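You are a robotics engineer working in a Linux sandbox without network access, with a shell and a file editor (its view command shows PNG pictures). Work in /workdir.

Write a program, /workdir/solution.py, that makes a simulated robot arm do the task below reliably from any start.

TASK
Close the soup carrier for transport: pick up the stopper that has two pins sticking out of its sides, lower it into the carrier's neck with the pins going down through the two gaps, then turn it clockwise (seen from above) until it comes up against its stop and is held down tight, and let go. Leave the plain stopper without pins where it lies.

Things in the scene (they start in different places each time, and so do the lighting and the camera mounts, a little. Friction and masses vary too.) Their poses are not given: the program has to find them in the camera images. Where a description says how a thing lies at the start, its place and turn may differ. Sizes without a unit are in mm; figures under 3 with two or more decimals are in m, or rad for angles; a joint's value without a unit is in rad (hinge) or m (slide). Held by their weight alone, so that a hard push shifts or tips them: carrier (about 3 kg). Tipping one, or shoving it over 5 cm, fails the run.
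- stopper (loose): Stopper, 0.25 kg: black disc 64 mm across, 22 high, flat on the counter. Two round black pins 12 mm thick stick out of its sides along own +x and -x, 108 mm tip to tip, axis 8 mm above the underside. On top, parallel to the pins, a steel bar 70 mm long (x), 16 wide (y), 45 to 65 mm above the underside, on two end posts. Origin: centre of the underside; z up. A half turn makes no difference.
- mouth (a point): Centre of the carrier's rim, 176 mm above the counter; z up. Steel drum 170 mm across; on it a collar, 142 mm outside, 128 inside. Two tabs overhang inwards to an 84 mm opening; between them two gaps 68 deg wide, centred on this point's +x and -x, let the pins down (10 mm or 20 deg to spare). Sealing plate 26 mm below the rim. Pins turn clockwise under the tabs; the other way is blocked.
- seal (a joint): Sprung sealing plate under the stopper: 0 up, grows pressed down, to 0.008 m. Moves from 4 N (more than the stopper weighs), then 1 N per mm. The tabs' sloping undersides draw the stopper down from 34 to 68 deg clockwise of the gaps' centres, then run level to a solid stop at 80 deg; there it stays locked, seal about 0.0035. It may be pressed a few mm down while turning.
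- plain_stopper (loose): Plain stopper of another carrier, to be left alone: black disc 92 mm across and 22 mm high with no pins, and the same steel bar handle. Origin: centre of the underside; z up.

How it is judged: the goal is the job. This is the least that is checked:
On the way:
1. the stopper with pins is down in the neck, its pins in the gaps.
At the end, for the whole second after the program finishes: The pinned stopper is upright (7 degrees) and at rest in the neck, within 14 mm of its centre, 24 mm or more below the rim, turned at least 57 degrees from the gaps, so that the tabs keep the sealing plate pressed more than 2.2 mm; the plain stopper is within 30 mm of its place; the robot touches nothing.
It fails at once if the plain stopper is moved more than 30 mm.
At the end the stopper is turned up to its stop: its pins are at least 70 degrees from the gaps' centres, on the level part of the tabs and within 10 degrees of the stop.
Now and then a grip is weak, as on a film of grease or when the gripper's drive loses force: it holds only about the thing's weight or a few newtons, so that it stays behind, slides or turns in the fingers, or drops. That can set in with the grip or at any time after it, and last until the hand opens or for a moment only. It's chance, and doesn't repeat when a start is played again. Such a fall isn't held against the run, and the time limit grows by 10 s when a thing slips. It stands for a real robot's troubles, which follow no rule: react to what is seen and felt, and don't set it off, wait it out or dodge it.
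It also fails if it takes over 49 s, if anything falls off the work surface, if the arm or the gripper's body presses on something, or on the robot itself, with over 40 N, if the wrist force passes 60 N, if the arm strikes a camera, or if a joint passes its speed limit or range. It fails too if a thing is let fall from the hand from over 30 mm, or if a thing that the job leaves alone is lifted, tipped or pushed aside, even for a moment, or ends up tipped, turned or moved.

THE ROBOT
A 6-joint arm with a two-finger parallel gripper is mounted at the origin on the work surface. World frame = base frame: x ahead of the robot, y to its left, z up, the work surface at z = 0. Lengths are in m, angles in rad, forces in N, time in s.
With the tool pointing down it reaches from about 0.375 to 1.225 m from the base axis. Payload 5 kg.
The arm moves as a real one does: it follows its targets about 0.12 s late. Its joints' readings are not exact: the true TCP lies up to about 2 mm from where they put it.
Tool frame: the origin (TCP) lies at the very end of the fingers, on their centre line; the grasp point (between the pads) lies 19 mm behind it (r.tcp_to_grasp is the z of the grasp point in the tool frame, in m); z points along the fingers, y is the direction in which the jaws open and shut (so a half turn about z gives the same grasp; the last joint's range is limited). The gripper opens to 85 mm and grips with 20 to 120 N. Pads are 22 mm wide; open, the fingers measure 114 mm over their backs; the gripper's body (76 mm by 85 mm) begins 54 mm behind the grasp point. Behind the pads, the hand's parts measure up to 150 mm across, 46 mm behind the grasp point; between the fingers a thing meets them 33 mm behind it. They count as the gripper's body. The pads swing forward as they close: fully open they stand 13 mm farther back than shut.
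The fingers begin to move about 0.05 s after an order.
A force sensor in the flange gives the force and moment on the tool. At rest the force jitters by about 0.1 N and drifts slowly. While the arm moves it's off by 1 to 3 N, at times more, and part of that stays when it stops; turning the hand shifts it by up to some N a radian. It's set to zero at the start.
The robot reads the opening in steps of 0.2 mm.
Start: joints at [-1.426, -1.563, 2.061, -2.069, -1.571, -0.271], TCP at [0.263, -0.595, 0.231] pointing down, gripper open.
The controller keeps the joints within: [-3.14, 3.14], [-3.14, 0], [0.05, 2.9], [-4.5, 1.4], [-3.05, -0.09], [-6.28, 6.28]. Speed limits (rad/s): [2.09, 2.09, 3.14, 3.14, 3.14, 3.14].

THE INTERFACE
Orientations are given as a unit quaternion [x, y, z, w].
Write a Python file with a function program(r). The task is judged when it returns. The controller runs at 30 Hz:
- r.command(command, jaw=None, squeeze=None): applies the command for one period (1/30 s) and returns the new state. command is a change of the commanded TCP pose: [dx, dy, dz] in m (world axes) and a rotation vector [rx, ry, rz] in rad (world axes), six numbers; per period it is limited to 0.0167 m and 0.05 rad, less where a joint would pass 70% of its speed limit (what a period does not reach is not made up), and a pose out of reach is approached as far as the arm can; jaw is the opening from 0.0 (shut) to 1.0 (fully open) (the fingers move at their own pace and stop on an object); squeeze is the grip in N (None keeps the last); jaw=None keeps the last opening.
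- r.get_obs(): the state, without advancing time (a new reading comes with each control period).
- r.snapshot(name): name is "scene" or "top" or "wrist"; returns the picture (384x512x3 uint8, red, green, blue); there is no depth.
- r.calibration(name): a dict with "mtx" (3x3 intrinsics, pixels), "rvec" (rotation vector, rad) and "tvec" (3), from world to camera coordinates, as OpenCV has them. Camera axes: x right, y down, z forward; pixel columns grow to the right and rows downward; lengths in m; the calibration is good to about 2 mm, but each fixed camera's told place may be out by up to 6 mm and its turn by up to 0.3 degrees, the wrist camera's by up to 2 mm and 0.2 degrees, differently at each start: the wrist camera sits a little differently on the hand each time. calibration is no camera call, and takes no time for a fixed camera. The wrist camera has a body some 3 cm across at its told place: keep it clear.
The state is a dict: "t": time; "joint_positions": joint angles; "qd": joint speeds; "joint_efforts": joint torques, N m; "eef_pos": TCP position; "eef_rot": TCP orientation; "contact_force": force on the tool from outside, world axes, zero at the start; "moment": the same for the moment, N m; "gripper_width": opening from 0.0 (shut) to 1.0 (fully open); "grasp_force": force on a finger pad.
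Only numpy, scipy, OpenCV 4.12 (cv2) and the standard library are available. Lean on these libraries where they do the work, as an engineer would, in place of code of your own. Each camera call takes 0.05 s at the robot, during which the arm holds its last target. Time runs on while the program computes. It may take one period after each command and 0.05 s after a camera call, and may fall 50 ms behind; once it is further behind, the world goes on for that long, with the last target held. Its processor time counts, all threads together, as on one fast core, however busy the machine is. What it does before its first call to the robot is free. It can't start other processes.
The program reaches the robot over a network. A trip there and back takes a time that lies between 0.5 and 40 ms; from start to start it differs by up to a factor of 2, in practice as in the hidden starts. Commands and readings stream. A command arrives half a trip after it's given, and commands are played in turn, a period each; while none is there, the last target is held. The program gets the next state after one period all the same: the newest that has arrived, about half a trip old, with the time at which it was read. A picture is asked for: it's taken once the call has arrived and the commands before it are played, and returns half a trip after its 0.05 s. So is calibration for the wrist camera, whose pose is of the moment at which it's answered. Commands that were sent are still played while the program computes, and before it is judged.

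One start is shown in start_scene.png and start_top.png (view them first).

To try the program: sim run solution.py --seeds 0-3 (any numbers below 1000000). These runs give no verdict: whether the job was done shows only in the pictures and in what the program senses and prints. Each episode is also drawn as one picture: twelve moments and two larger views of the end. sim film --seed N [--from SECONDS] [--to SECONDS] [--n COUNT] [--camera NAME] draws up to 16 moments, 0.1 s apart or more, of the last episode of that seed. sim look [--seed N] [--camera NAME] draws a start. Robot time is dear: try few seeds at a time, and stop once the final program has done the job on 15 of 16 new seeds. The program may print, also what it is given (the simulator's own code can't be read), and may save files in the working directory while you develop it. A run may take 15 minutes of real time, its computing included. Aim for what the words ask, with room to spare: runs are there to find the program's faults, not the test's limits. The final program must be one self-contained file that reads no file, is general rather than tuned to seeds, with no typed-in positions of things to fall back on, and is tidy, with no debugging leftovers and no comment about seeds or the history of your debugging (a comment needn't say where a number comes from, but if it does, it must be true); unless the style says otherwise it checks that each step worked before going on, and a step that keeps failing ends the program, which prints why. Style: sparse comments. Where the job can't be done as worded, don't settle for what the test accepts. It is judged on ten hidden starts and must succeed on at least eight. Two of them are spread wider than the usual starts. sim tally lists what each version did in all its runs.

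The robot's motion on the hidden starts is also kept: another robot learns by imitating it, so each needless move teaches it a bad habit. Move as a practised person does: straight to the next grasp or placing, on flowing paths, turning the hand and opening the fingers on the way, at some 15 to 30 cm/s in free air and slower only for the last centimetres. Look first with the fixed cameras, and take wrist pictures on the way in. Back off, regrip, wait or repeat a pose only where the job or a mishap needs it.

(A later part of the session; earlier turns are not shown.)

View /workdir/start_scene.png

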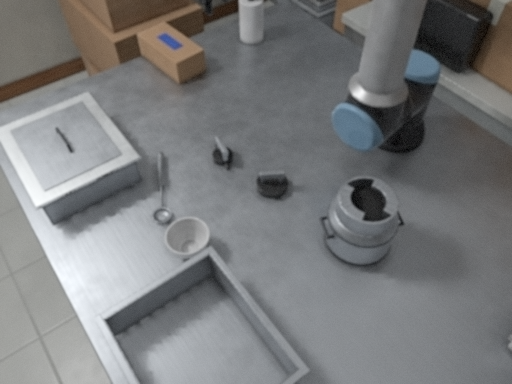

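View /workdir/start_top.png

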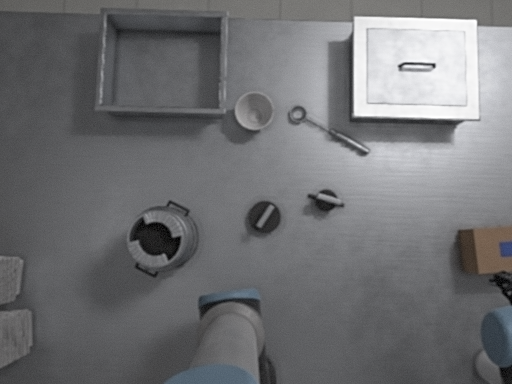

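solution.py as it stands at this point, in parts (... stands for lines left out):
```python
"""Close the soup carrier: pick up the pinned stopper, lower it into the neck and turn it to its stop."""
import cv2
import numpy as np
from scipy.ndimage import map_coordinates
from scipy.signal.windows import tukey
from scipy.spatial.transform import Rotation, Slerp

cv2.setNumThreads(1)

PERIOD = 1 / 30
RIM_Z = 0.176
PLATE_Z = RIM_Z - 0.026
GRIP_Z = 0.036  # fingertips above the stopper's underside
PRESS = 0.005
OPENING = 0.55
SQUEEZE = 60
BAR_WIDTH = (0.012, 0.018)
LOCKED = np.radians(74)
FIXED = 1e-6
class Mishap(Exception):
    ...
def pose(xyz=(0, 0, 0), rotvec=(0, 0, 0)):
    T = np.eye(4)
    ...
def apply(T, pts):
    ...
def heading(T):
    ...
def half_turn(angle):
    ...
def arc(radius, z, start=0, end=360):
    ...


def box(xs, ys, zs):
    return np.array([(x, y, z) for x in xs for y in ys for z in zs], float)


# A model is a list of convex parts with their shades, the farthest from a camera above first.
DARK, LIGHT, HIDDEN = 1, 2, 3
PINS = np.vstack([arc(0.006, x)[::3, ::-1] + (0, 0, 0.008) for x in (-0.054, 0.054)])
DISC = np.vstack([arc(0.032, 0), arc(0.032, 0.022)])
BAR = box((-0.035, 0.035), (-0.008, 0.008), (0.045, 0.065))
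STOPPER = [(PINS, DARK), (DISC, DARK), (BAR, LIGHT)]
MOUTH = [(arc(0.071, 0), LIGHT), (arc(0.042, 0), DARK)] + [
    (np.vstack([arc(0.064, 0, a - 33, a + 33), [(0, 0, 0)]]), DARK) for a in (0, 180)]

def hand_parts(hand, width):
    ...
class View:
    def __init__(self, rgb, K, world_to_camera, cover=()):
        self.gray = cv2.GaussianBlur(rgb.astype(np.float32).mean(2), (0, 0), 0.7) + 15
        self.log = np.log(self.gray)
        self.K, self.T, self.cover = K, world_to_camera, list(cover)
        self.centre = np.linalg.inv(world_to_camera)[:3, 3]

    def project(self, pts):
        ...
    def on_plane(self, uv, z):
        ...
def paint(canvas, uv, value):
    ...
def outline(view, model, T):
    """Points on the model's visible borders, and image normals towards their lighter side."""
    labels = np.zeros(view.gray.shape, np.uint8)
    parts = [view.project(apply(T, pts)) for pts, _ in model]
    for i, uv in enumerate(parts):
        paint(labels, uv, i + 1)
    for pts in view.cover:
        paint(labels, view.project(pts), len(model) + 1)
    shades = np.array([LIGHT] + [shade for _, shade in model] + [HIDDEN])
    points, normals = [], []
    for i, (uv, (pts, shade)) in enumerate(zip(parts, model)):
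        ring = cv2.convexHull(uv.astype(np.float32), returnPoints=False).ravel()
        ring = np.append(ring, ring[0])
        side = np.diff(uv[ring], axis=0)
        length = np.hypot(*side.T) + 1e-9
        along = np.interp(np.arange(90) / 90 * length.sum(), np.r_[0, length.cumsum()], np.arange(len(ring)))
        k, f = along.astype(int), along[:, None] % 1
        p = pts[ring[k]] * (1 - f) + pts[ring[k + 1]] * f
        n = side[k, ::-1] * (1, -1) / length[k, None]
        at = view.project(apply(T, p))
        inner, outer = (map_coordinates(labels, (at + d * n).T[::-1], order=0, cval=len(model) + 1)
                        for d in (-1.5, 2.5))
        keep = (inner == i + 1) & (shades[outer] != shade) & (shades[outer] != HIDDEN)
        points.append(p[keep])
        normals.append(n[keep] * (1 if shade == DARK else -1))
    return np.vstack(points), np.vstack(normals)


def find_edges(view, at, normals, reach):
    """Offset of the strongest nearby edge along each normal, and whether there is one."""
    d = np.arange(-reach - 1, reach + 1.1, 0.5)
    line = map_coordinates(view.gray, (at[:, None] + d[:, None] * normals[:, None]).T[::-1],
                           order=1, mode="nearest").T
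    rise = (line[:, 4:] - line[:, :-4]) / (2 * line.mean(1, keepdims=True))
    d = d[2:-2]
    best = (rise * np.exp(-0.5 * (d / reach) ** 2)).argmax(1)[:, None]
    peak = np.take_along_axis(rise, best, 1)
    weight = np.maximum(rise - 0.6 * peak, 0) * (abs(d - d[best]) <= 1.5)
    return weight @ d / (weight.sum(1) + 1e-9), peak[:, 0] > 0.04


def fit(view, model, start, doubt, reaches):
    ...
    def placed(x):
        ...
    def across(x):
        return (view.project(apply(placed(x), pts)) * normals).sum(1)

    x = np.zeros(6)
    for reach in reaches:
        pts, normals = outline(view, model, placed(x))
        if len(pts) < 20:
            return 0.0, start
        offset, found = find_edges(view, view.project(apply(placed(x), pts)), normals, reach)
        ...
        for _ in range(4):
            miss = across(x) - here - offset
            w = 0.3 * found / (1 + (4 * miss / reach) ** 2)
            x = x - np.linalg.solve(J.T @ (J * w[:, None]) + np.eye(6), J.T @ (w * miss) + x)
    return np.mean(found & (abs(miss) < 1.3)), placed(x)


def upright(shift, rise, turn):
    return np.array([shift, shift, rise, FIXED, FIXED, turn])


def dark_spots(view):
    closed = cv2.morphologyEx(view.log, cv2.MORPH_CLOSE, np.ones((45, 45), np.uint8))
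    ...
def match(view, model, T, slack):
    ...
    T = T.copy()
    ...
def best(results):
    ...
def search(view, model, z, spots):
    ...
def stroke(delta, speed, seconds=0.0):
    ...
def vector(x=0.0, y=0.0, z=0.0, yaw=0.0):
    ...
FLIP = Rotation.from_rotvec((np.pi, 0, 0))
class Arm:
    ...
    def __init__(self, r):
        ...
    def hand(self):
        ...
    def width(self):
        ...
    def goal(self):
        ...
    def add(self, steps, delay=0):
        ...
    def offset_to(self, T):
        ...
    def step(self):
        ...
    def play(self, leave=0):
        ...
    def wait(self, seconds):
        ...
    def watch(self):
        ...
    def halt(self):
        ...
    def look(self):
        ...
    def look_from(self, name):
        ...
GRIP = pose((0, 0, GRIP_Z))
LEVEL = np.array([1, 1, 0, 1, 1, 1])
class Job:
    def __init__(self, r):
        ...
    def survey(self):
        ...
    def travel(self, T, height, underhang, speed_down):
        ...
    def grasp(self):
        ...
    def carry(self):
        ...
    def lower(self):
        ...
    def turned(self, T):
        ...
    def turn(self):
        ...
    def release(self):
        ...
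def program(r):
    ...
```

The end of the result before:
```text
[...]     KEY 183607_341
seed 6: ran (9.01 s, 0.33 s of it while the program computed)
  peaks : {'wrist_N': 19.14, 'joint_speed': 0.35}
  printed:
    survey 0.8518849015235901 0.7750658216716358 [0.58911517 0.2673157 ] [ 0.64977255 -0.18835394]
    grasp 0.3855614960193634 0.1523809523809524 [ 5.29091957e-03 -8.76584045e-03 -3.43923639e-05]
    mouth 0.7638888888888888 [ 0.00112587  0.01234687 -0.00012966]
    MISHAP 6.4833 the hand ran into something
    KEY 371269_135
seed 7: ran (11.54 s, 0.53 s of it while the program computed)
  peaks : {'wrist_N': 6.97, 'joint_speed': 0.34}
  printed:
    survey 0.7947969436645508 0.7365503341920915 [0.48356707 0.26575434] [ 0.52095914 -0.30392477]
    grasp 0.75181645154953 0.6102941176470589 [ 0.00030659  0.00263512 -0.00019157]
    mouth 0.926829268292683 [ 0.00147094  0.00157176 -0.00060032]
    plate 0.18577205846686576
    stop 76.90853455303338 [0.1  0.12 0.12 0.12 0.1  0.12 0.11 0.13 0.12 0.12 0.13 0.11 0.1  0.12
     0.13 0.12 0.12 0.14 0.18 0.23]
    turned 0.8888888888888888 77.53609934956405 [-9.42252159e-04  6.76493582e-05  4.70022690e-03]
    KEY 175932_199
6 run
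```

```bash
cd /workdir; cat > show.py <<'E'
import pickle,sys,cv2,numpy as np
T=[]
for k in sys.argv[1:]:
    k,_,sel=k.partition(':')
    d=pickle.load(open(f'runs/{k}.pkl','rb'))
    for i,(n,im,a,b) in enumerate(d['pics']):
        if sel and str(i) not in sel.split(','): continue
        im=(255*(im/255)**.7).astype(np.uint8)[...,::-1].copy();cv2.putText(im,f"{k} {i} {a['t']:.2f}",(5,20),0,.6,(0,255,255));T.append(im)
c=min(len(T),4);T+=[T[0]*0]*(-len(T)%c)
cv2.imwrite('m.png',np.vstack([np.hstack(T[i:i+c]) for i in range(0,len(T),c)]))
E
python3 show.py 371269_135:1,2,3 183607_341:1,2,3,4 131785_190:1
```

View /workdir/m.png

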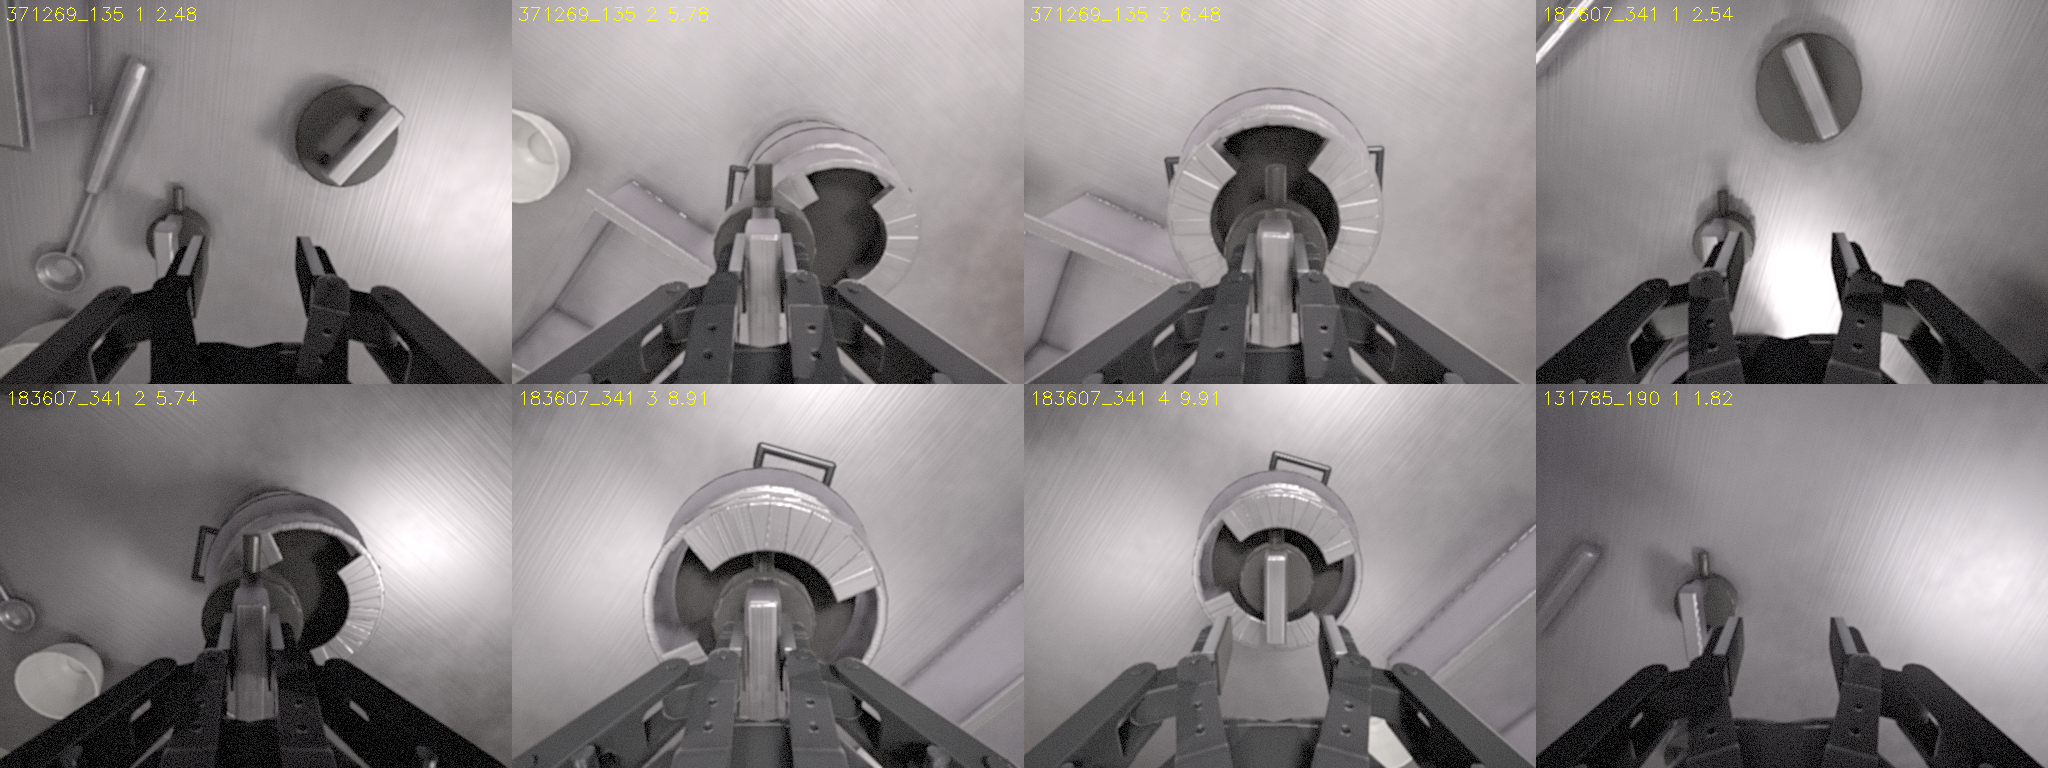

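```bash
cd /workdir; cat > lg.py <<'E'
import pickle,sys,numpy as np
from scipy.spatial.transform import Rotation as R
np.set_printoptions(suppress=True,linewidth=200)
d=pickle.load(open(f'runs/{sys.argv[1]}.pkl','rb'));t0,t1,n=map(float,sys.argv[2:5])
for i,(o,c,j) in enumerate(d['log']):
    if t0<=o['t']<=t1 and i%n==0:
        m=R.from_quat(o['eef_rot']).as_matrix()
        print(f"{o['t']:.2f}",(o['eef_pos']*1e3).round(1),f"{np.degrees(np.arctan2(m[1,0],m[0,0])):.1f}",o['contact_force'].round(1),o['moment'].round(2),f"j{j} w{o['gripper_width']*85:.1f} g{o['grasp_force']:.0f}")
E
python3 lg.py 183607_341 2.8 9.3 3; python3 lg.py 371269_135 6.1 6.7 1
```

```text
2.88 [ 505.2 -122.2  126.8] -73.7 [-0.   0.4  1.2] [ 0.11 -0.08 -0.02] j0.55 w46.8 g0
2.98 [ 513.4 -109.3  115.4] -73.4 [1.9 0.1 0.7] [ 0.14 -0.12 -0.02] j0.55 w46.8 g0
3.08 [ 517.7 -103.5  101.3] -73.1 [ 0.6  1.1 -0.1] [ 0.09 -0.08 -0.01] j0.55 w46.8 g0
3.17 [ 519.  -102.    86.9] -73.0 [ 0.9 -1.   1.2] [ 0.02 -0.07 -0.02] j0.55 w46.8 g0
3.27 [ 519.3 -101.8   72.6] -73.0 [-0.3  0.4  1.3] [ 0.02 -0.03 -0.01] j0.55 w46.8 g0
3.38 [ 519.4 -101.8   58.4] -73.0 [0.4 0.2 0.5] [-0.   -0.03  0.  ] j0.55 w46.8 g0
3.48 [ 519.3 -101.7   45.5] -73.0 [-0.3 -0.2 -0.9] [-0.02 -0.04 -0.02] j0 w46.8 g0
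3.58 [ 519.  -101.6   38.2] -73.0 [ 0.6 -0.2 -0.5] [ 0.02 -0.02 -0.01] j0 w38.4 g0
3.67 [ 519.1 -101.6   36.3] -73.0 [0.1 0.2 0. ] [ 0.   -0.05 -0.01] j0 w23.5 g0
3.77 [ 519.5 -101.9   36.2] -73.0 [ 0.1 -0.4  3.1] [-0.06  0.02 -0.01] j0 w14.9 g59
3.88 [ 519.3 -101.7   36.4] -73.0 [ 0.5 -0.4 -2.9] [-0.03 -0.04 -0.01] j0 w14.9 g59
3.98 [ 518.9 -101.5   39.6] -73.0 [ 0.7 -0.2 -3.9] [-0.02 -0.02 -0.01] j0 w14.9 g59
4.08 [ 518.8 -101.5   50.4] -73.0 [ 1.1  0.3 -3.6] [-0.02 -0.02 -0.01] j0 w14.9 g59
4.17 [ 519.  -101.6   68.2] -73.0 [ 0.3 -0.5 -2.8] [-0.04 -0.04 -0.01] j0 w14.9 g59
4.28 [ 519.3 -101.7   89. ] -73.0 [-0.1  0.5 -3. ] [-0.03 -0.01  0.  ] j0 w14.9 g59
4.38 [ 519.3 -101.7  110.4] -73.0 [ 1.4 -0.9 -2.7] [-0.05 -0.04 -0.01] j0 w14.9 g59
4.47 [ 519.3 -101.6  131.8] -73.0 [ 0.2  1.  -3. ] [-0.07 -0.04 -0.01] j0 w14.9 g59
4.58 [519.  -99.7 153.2] -73.8 [ 1.1 -0.6 -2.4] [-0.14 -0.07 -0.03] j0 w14.9 g59
4.67 [517.8 -93.6 174.7] -76.2 [ 1.3 -0.9 -3.5] [-0.19 -0.06 -0.  ] j0 w14.9 g59
4.78 [515.7 -82.2 196.1] -80.5 [-0.8 -0.9 -2.7] [-0.15 -0.05 -0.02] j0 w14.9 g59
4.88 [512.9 -67.3 217. ] -86.2 [-0.8  0.1 -2.5] [-0.08 -0.06 -0.03] j0 w14.9 g59
4.97 [510.  -51.2 234.2] -92.4 [-0.2  0.3 -2.4] [-0.06 -0.05 -0.03] j0 w14.9 g59
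5.08 [506.8 -34.8 243.7] -98.6 [ 1.   1.3 -1.7] [-0.04 -0.08 -0.05] j0 w14.9 g59
5.17 [503.5 -18.4 246.4] -104.9 [ 2.1 -0.7 -1.4] [-0.05 -0.09 -0.05] j0 w14.9 g59
5.28 [500.3  -2.  246.8] -111.1 [ 1.7 -0.8 -2.4] [-0.06 -0.11 -0.07] j0 w14.9 g59
5.38 [497.1  14.4 246.8] -117.4 [ 1.2 -0.1 -2.8] [-0.05 -0.12 -0.03] j0 w14.9 g59
5.47 [494.   30.8 246.8] -123.7 [ 2.5 -0.8 -3.4] [-0.08 -0.13 -0.06] j0 w14.9 g59
5.58 [490.9  47.1 246.8] -130.0 [ 3.3 -1.  -2.8] [-0.08 -0.14 -0.02] j0 w14.9 g59
5.67 [487.7  63.5 246.8] -136.2 [ 2.3 -2.1 -3.2] [-0.09 -0.15 -0.02] j0 w14.9 g59
5.84 [482.8  88.5 246.8] -145.8 [ 2.   0.7 -1.5] [ 0.26 -0.09 -0.03] j0 w14.9 g59
5.94 [481.3  96.8 246.4] -148.9 [ 1.9 -1.6 -1.9] [-0.16 -0.18  0.  ] j0 w14.9 g59
6.04 [479.6 106.4 242.1] -152.2 [ 3.6 -1.9 -1.8] [-0.01 -0.16 -0.  ] j0 w14.9 g59
6.14 [478.  113.6 233.9] -154.0 [ 2.5 -0.2 -2.1] [ 0.02 -0.14 -0.  ] j0 w14.9 g59
6.24 [477.2 116.8 224.8] -154.5 [ 2.1 -0.9 -2.3] [-0.02 -0.17  0.  ] j0 w14.9 g59
6.34 [477.  117.5 215.7] -154.6 [ 2.6 -1.4 -2. ] [-0.06 -0.17  0.03] j0 w14.9 g59
6.44 [477.  117.6 206.5] -154.7 [ 3.  -1.  -2.2] [-0.05 -0.16 -0.01] j0 w14.9 g59
6.54 [476.9 117.7 197.6] -154.7 [ 3.  -1.4 -3.4] [-0.09 -0.17  0.01] j0 w14.9 g59
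6.64 [476.8 117.7 192.6] -154.7 [ 2.6 -1.3 -2.3] [-0.11 -0.17  0.01] j0 w14.9 g59
6.74 [476.9 117.7 190. ] -154.7 [ 2.3 -1.8 -1.9] [-0.12 -0.17 -0.  ] j0 w14.9 g59
6.84 [476.9 117.6 187.8] -154.7 [ 2.7 -2.  -2.4] [-0.09 -0.18 -0.  ] j0 w14.9 g59
6.94 [477.  117.7 185.9] -154.7 [-0.2 -1.2  2.1] [-0.08  0.58  0.  ] j0 w14.9 g59
7.04 [477.  117.7 184.2] -154.7 [-1.3 -1.   3.8] [-0.07  0.91  0.02] j0 w14.9 g60
7.14 [477.1 117.7 182.7] -155.1 [-1.2 -0.4  4.9] [0.3  0.74 0.06] j0 w14.9 g60
7.24 [477.3 117.8 182. ] -156.8 [1.2 1.8 5.8] [0.86 0.   0.12] j0 w14.9 g60
7.34 [477.5 117.8 181.9] -160.5 [2.4 1.8 6.1] [ 0.83 -0.52  0.13] j0 w14.9 g60
7.44 [477.6 117.8 182. ] -165.8 [3.3 0.9 6.2] [ 0.77 -0.65  0.11] j0 w14.9 g60
7.54 [477.6 117.7 182. ] -171.8 [3.1 0.8 6. ] [ 0.74 -0.71  0.13] j0 w14.9 g60
7.64 [477.6 117.7 182. ] -178.0 [4.1 0.9 5.4] [ 0.71 -0.76  0.16] j0 w14.9 g60
7.74 [477.7 117.7 182.1] 175.7 [3.8 1.  5.2] [ 0.66 -0.81  0.14] j0 w14.9 g60
7.84 [477.7 117.7 182. ] 169.5 [ 3.9 -0.3  5.3] [ 0.61 -0.86  0.17] j0 w14.9 g60
7.94 [477.7 117.7 182. ] 163.3 [4.9 0.1 5.4] [ 0.58 -0.89  0.18] j0 w14.9 g60
8.04 [477.7 117.7 182.1] 157.0 [4.7 0.5 5.8] [ 0.53 -0.93  0.18] j0 w14.9 g60
8.14 [477.7 117.7 182.1] 150.8 [ 5.  -0.8  5.1] [ 0.47 -0.99  0.2 ] j0 w14.9 g60
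8.24 [477.7 117.7 182.1] 144.6 [ 4.5 -0.6  5.1] [ 0.41 -1.03  0.23] j0 w14.9 g60
8.34 [477.8 117.7 182.1] 139.1 [ 4.4 -0.7  5.5] [ 0.33 -1.04  0.21] j0 w14.9 g60
8.44 [477.8 117.7 182.1] 135.1 [ 4.5 -1.1  5.4] [ 0.31 -1.06  0.2 ] j0 w14.9 g60
8.54 [477.8 117.7 182.1] 132.9 [ 4.5 -0.7  5.6] [ 0.28 -1.08  0.21] j0 w14.9 g60
8.64 [477.8 117.7 182.1] 131.8 [ 4.6 -1.2  5.5] [ 0.26 -1.1   0.22] j0 w14.9 g60
8.74 [477.8 117.7 182.1] 131.0 [ 4.8 -1.5  5.4] [ 0.28 -1.12  0.23] j0 w14.9 g60
8.84 [477.8 117.7 182.1] 130.3 [ 5.6 -0.9  5.2] [ 0.45 -1.46  0.33] j0 w14.9 g60
9.01 [478.1 117.7 182.4] 129.8 [ 2.4 -2.   4.3] [ 0.15 -0.44  0.2 ] j0.55 w14.9 g60
9.11 [477.9 117.7 182.3] 130.0 [ 1.7 -2.9  0.3] [-0.21 -0.09  0.1 ] j0.55 w23.3 g0
9.21 [477.9 117.7 182.2] 130.0 [ 2.  -3.2  0.7] [-0.21 -0.12  0.12] j0.55 w38.2 g0
6.12 [595.9 255.2 239.6] -149.4 [ 0.4 -3.2 -1. ] [ 0.06 -0.02 -0.07] j0 w14.9 g59
6.15 [595.7 259.5 236.9] -150.0 [ 0.9 -2.1 -1.5] [ 0.1  -0.01 -0.07] j0 w14.9 g59
6.18 [595.5 263.1 234. ] -150.6 [ 0.6 -2.5 -1.3] [ 0.09 -0.   -0.08] j0 w14.9 g59
6.22 [595.4 265.8 231. ] -151.0 [ 0.9 -2.  -0.9] [ 0.09 -0.03 -0.07] j0 w14.9 g59
6.25 [595.4 267.8 228. ] -151.3 [ 1.2 -2.2 -0.6] [ 0.09 -0.03 -0.06] j0 w14.9 g59
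6.28 [595.4 269.1 224.9] -151.5 [ 1.4 -2.8 -0.4] [ 0.03 -0.04 -0.06] j0 w14.9 g59
6.32 [595.4 269.9 221.8] -151.6 [ 1.7 -2.5 -1.9] [ 0.01 -0.05 -0.08] j0 w14.9 g59
6.35 [595.4 270.3 218.8] -151.7 [ 1.3 -2.8 -1.4] [-0.04 -0.04 -0.07] j0 w14.9 g59
6.38 [595.4 270.6 215.7] -151.7 [ 1.  -2.9 -1.2] [-0.06 -0.05 -0.06] j0 w14.9 g59
6.42 [595.4 270.7 212.6] -151.7 [ 1.2 -3.1 -1.1] [-0.07 -0.04 -0.06] j0 w14.9 g59
6.45 [595.4 270.8 209.6] -151.7 [-15.7  -6.2  20.1] [-0.36  4.2  -0.18] j0 w14.9 g62
6.48 [595.6 271.  207.1] -151.8 [-6.3 -3.8 20. ] [ 0.19  1.37 -0.12] j0 w14.9 g62
6.58 [595.7 270.8 206.3] -151.8 [ 1.4 -3.5 -1.5] [-0.14 -0.02 -0.08] j0 w14.9 g59
6.62 [595.5 270.8 207.5] -151.8 [ 1.5 -3.6 -1.9] [-0.12 -0.03 -0.08] j0 w14.9 g59
6.65 [595.4 270.8 208.3] -151.7 [ 1.1 -3.7 -2.3] [-0.11 -0.01 -0.07] j0 w14.9 g59
6.68 [595.4 270.8 208.8] -151.7 [ 1.6 -3.4 -1.9] [-0.12 -0.03 -0.06] j0 w14.9 g59
```

```bash
cd /workdir; python3 - <<'E'
s=open('solution.py').read()
s=s.replace('''DARK, LIGHT, HIDDEN = 1, 2, 3
''','''# EITHER marks a glossy part, which may look lighter or darker than what lies behind it.
DARK, LIGHT, EITHER, HIDDEN = 1, 2, 3, 4
''')
s=s.replace('''MOUTH = [''','''GLOSSY_STOPPER = [(part, EITHER) for part in (PINS, DISC, arc(0.032, 0.022), BAR, BAR[1::2])]
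HANDLE = GLOSSY_STOPPER[2:]
MOUTH = [''')
s=s.replace("(shades[outer] != shade) & (shades[outer] != HIDDEN)","(outer != inner) & (shades[outer] != HIDDEN)\n        if shade != EITHER:\n            keep &= shades[outer] != shade")
s=s.replace("def find_edges(view, at, normals, reach):","def is_glossy(model):\n    return model[0][1] == EITHER\n\n\ndef find_edges(view, at, normals, reach, glossy):")
s=s.replace("    d = d[2:-2]\n","    rise, d = abs(rise) if glossy else rise, d[2:-2]\n")
s=s.replace("pts)), normals, reach)","pts)), normals, reach, is_glossy(model))")
s=s.replace('''def upright(''','''def scan(view, model, T, offsets):
    """The pose among T @ offsets whose outline lies best along the picture's edges, with its score."""
    pts, normals = outline(view, model, T)
    if len(pts) < 20:
        return 0.0, T
    poses = T @ offsets
    uv = view.project(pts @ poses[:, :3, :3].transpose(0, 2, 1) + poses[:, None, :3, 3]).astype(np.float32)
    slope = cv2.remap(view.slope, uv, None, cv2.INTER_LINEAR)
    across = slope[..., 0] * normals[:, 0] + slope[..., 1] * normals[:, 1]
    if is_glossy(model):
        across = abs(across) - abs(slope[..., 0] * normals[:, 1] - slope[..., 1] * normals[:, 0])
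    scores = across.mean(1)
    return scores.max(), poses[scores.argmax()]


def grid(x=(0,), y=(0,), z=(0,), pitch=(0,), yaw=(0,), pivot=0.0):
    """Pose offsets in mm and degrees, turning about a point `pivot` above the origin."""
    return np.array([pose(np.array([a, b, c]) / 1000 + (0, 0, pivot), np.radians([0, d, e])) @ pose((0, 0, -pivot))
                     for a, b, c, d, e in product(x, y, z, pitch, yaw)])


NEARBY = grid(x=range(-20, 21, 2), y=range(-20, 21, 2), yaw=(-5, 0, 5))
SLIPS = grid(x=range(-14, 15, 2), z=range(-27, 13, 3), pitch=range(-15, 16, 3), pivot=0.055)


def upright(''')
s=s.replace("import cv2\n","from itertools import product\n\nimport cv2\n",1)
s=s.replace('''        self.K, self.T, self.cover''','''        smooth = cv2.GaussianBlur(self.log, (0, 0), 1.2)
        slope = np.dstack([cv2.Sobel(smooth, -1, *order, scale=1 / 8) for order in ((1, 0), (0, 1))])
        self.slope = slope / (np.hypot(slope[..., :1], slope[..., 1:]) + 0.025)
        self.K, self.T, self.cover''')
open('solution.py','w').write(s)
E
cat > tl.py <<'E'
import pickle,glob,time
from solution import *
np.set_printoptions(precision=1,suppress=True,linewidth=200)
class Fake:
    def __init__(s,k): s.d=pickle.load(open(k if '/' in k else f'runs/{k}.pkl','rb'));s.i=0;s.o=s.d['o0']
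    def calibration(s,n): return s.d['cal'][n]
    def get_obs(s): return s.o
    def seek(s,i): s.i=i;s.o=s.d['pics'][i][2]
    def snapshot(s,n): p=s.d['pics'][s.i];s.o=p[3];s.i+=1;s.im=p[1];return p[1]
out=[]
def draw(f,v,items,crop=(slice(200,740),slice(300,720))):
    im=cv2.resize((255*(f.im/255)**.6).astype(np.uint8)[...,::-1],None,fx=2,fy=2)
    for m,T in items:
        for p in v.project(apply(T,outline(v,m,T)[0])): cv2.circle(im,tuple((p*2+.5).round().astype(int)),1,(0,255,0),-1)
    out.append(im[crop])
def save(c):
    T=out+[out[0]*0]*(-len(out)%c)
    cv2.imwrite('m.png',np.vstack([np.hstack(T[i:i+c]) for i in range(0,len(T),c)]))
def show(E): return f"{E[:3,3]*1e3} {np.degrees(Rotation.from_matrix(E[:3,:3]).as_rotvec())}"
E
cat > t5.py <<'E'
from tl import *
for k in sorted(glob.glob('runs/*.pkl')):
    f=Fake(k);j=Job(f);j.survey();a=j.arm
    f.seek(1);v,h=a.look();t=time.process_time()
    sc,T=scan(v,STOPPER,j.stopper,NEARBY);q,T=fit(v,STOPPER,T,upright(.004,.001,.1),(3,2,2))
    print(f' S {sc:.2f} {q:.2f}',(T-j.stopper)[:3,3]*1e3,round(time.process_time()-t,3))
    for i in (2,3):
        f.seek(i);v,h=a.look();t=time.process_time();S=h@np.linalg.inv(GRIP)
        m=GLOSSY_STOPPER if i==2 else HANDLE
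        s0,_=scan(v,m,S,grid(x=range(-2,3),y=range(-2,3)))
        sc,T=scan(v,m,S,SLIPS);q,T2=fit(v,m,T,np.array([.003,.001,.003,FIXED,.05,.01]),(3,2,2))
        print(f' H {s0:.2f} {sc:.2f} {q:.2f}',show(np.linalg.inv(S)@T),show(np.linalg.inv(S)@T2),round(time.process_time()-t,3));draw(f,v,[(m,T2)])
    if len(f.d['pics'])==5:
        f.seek(4);v,h=a.look();S=h.copy();S[2,3]=.1465
        sc,T=scan(v,HANDLE,S,grid(x=range(-10,11,2),y=range(-10,11,2),yaw=range(-10,11,5)));q,T2=fit(v,HANDLE,T,upright(.003,.002,.1),(3,2,2))
        print(f' E {sc:.2f} {q:.2f}',show(np.linalg.inv(S)@T2));draw(f,v,[(HANDLE,T2)])
save(6)
E
python3 t5.py
```

View /workdir/m.png

```text
survey 0.7931265830993652 0.7880112704108743 [0.5 0.2] [ 0.5 -0.4]
 S 0.67 0.66 [ 0.8  7.5 -0.3] 0.025
 H 0.41 0.42 0.73 [-1.1  0.  -8.9] [ 0. -3.  0.] [-0.8  0.7 -7.8] [ 0.  -2.9 -0. ] 0.045
 H 0.46 0.47 0.77 [-2.  0. -3.] [ 0. -0. -0.] [-0.4  0.4 -2.1] [-0.  -1.1  0.2] 0.029
 E 0.53 0.74 [ 3.5  0.5 -0.4] [-0.   0.  -0.3]
survey 0.8179376125335693 0.8084377646446228 [0.5 0.3] [ 0.5 -0.3]
 S 0.65 0.64 [ 6.4  1.5 -0.2] 0.016
 H 0.45 0.41 0.75 [-2.  0. -6.] [0. 0. 0.] [-0.9  0.7 -5.6] [ 0. -1.  0.] 0.043
 H 0.45 0.46 0.56 [  4.9   0.  -14.9] [ 0. -3.  0.] [  5.4   0.1 -15.6] [-0.  -2.8  0.1] 0.032
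 E 0.57 0.79 [4.  0.4 0.1] [0.  0.  0.3]
survey 0.7947969436645508 0.7365503341920915 [0.5 0.3] [ 0.5 -0.3]
 S 0.68 0.62 [-0.6  1.4 -0. ] 0.015
 H 0.41 0.43 0.67 [-4.9  0.  -8.9] [-0.  3. -0.] [-4.2  0.6 -7.9] [0.  2.6 0.3] 0.035
 H 0.52 0.52 0.54 [ 8.9  0.  -5.9] [ 0. -3.  0.] [ 7.8  0.3 -6. ] [-0.  -1.5  0.1] 0.02
 E 0.58 0.81 [5.2 0.9 0.8] [0.  0.  0.3]
survey 0.8047630786895752 0.7624431820142836 [0.5 0.1] [ 0.5 -0.1]
 S 0.76 0.78 [ 2.  -0.8 -0.2] 0.012
 H 0.24 0.40 0.70 [-7.7 -0.  -2.7] [-0.  6. -0.] [-8.4 -0.5 -3.8] [0.  6.1 0.1] 0.034
 H 0.43 0.52 0.64 [ -0.3   0.  -11.7] [ 0. -6.  0.] [  0.4  -0.1 -11.5] [ 0.  -6.9 -0. ] 0.021
 E 0.60 0.58 [-2.7 -0.5 -0.4] [ 0.   0.  -0.7]
survey 0.8332935571670532 0.8078588843345642 [0.6 0.2] [ 0.5 -0.3]
 S 0.67 0.64 [-7.4  2.6 -0.2] 0.014
 H 0.44 0.44 0.81 [-0.  0. -0.] [-0.  0.  0.] [ 0.3  0.3 -1.6] [ 0. -1.  0.] 0.037
 H 0.44 0.50 0.77 [-1.1  0.  -8.9] [-0. -3. -0.] [-0.9 -0.  -9.3] [ 0.  -3.2 -0. ] 0.02
 E 0.55 0.63 [ 2.7 -0.1 -1. ] [-0.   0.   0.6]
survey 0.8518849015235901 0.7750658216716358 [0.6 0.3] [ 0.6 -0.2]
 S 0.76 0.86 [ 1.4  5.3 -0.2] 0.013
 H 0.02 0.42 0.70 [-19.7   0.  -11.7] [-0.  6. -0.] [-19.  -0. -11.] [0.  6.2 0.1] 0.032
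 H 0.08 0.52 0.82 [-12.  -0.  -6.] [ 0. -0. -0.] [-11.4  -0.3  -6.8] [ 0.  -0.6  0. ] 0.022
```

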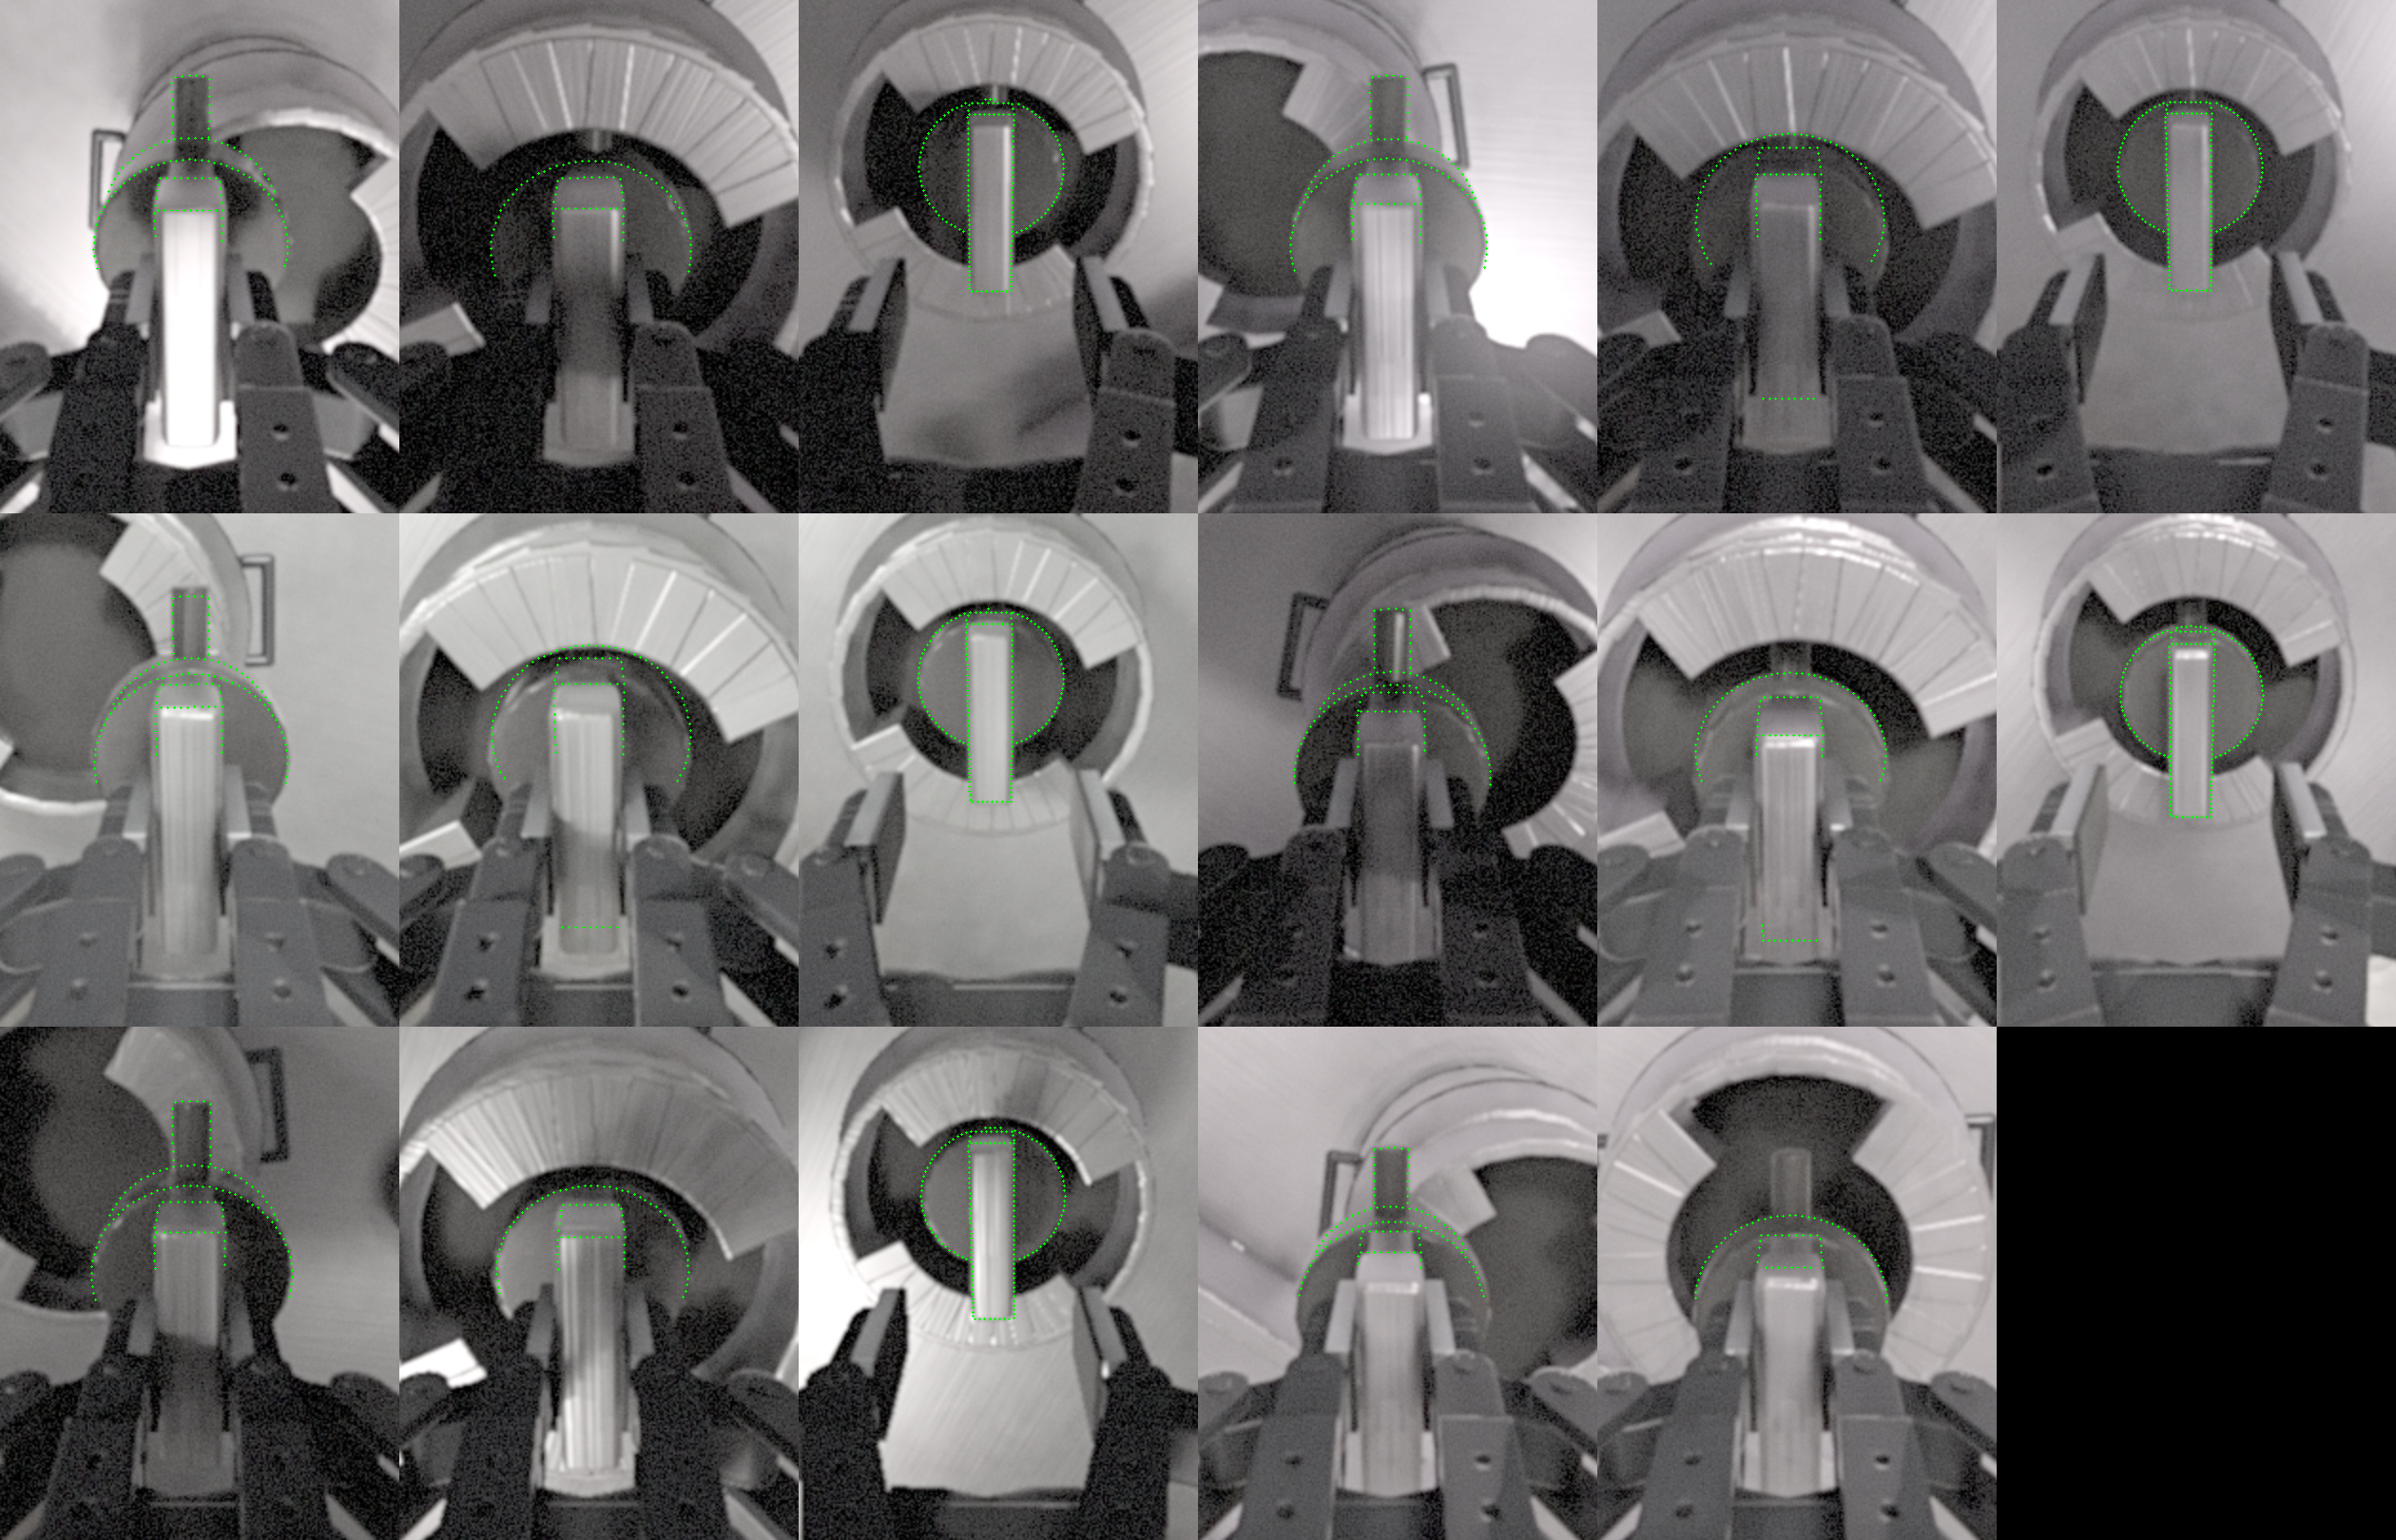

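```bash
cd /workdir; cat > t6.py <<'E'
from tl import *
# rectify the bar's top plane and the disc's top plane around a known pose
for key in(246384,31787):
  d=pickle.load(open(f'data/p1_{key}.pkl','rb'))
  for i in (2,4,5):
    n,im,a,b,c=d['pics'][i]
    H=pose(b['eef_pos'],Rotation.from_quat(b['eef_rot']).as_rotvec());W=d['HE']@np.linalg.inv(H)
    v=View(im,d['K'],W,hand_parts(H@pose(rotvec=(np.pi,0,0)),b['gripper_width']*.085))
    q,T=fit(v,STOPPER,d['S2']@pose((0,0,.0005)),upright(.004,FIXED,.1),(4,3,2))
    T=T@pose(rotvec=(0,0,np.pi*(T[:3,0]@H[:3,0]<0)))
    Y,X=np.meshgrid(np.linspace(.02,-.02,321),np.linspace(.06,-.06,961))
    uv=v.project(apply(T,np.dstack([X,Y,X*0+.065]))).astype(np.float32)
    o=cv2.remap((255*(im/255)**.6).astype(np.uint8),uv,None,cv2.INTER_CUBIC)
    for x in(-35,35):cv2.line(o,(0,480+x*8),(90,480+x*8),(0,255,0))
    for y in(-8,8):cv2.line(o,(160+y*8,900),(160+y*8,780),(0,255,0));cv2.line(o,(160+y*8,260),(160+y*8,300),(0,255,0))
    out.append(o)
save(6)
E
python3 t6.py
```

View /workdir/m.png

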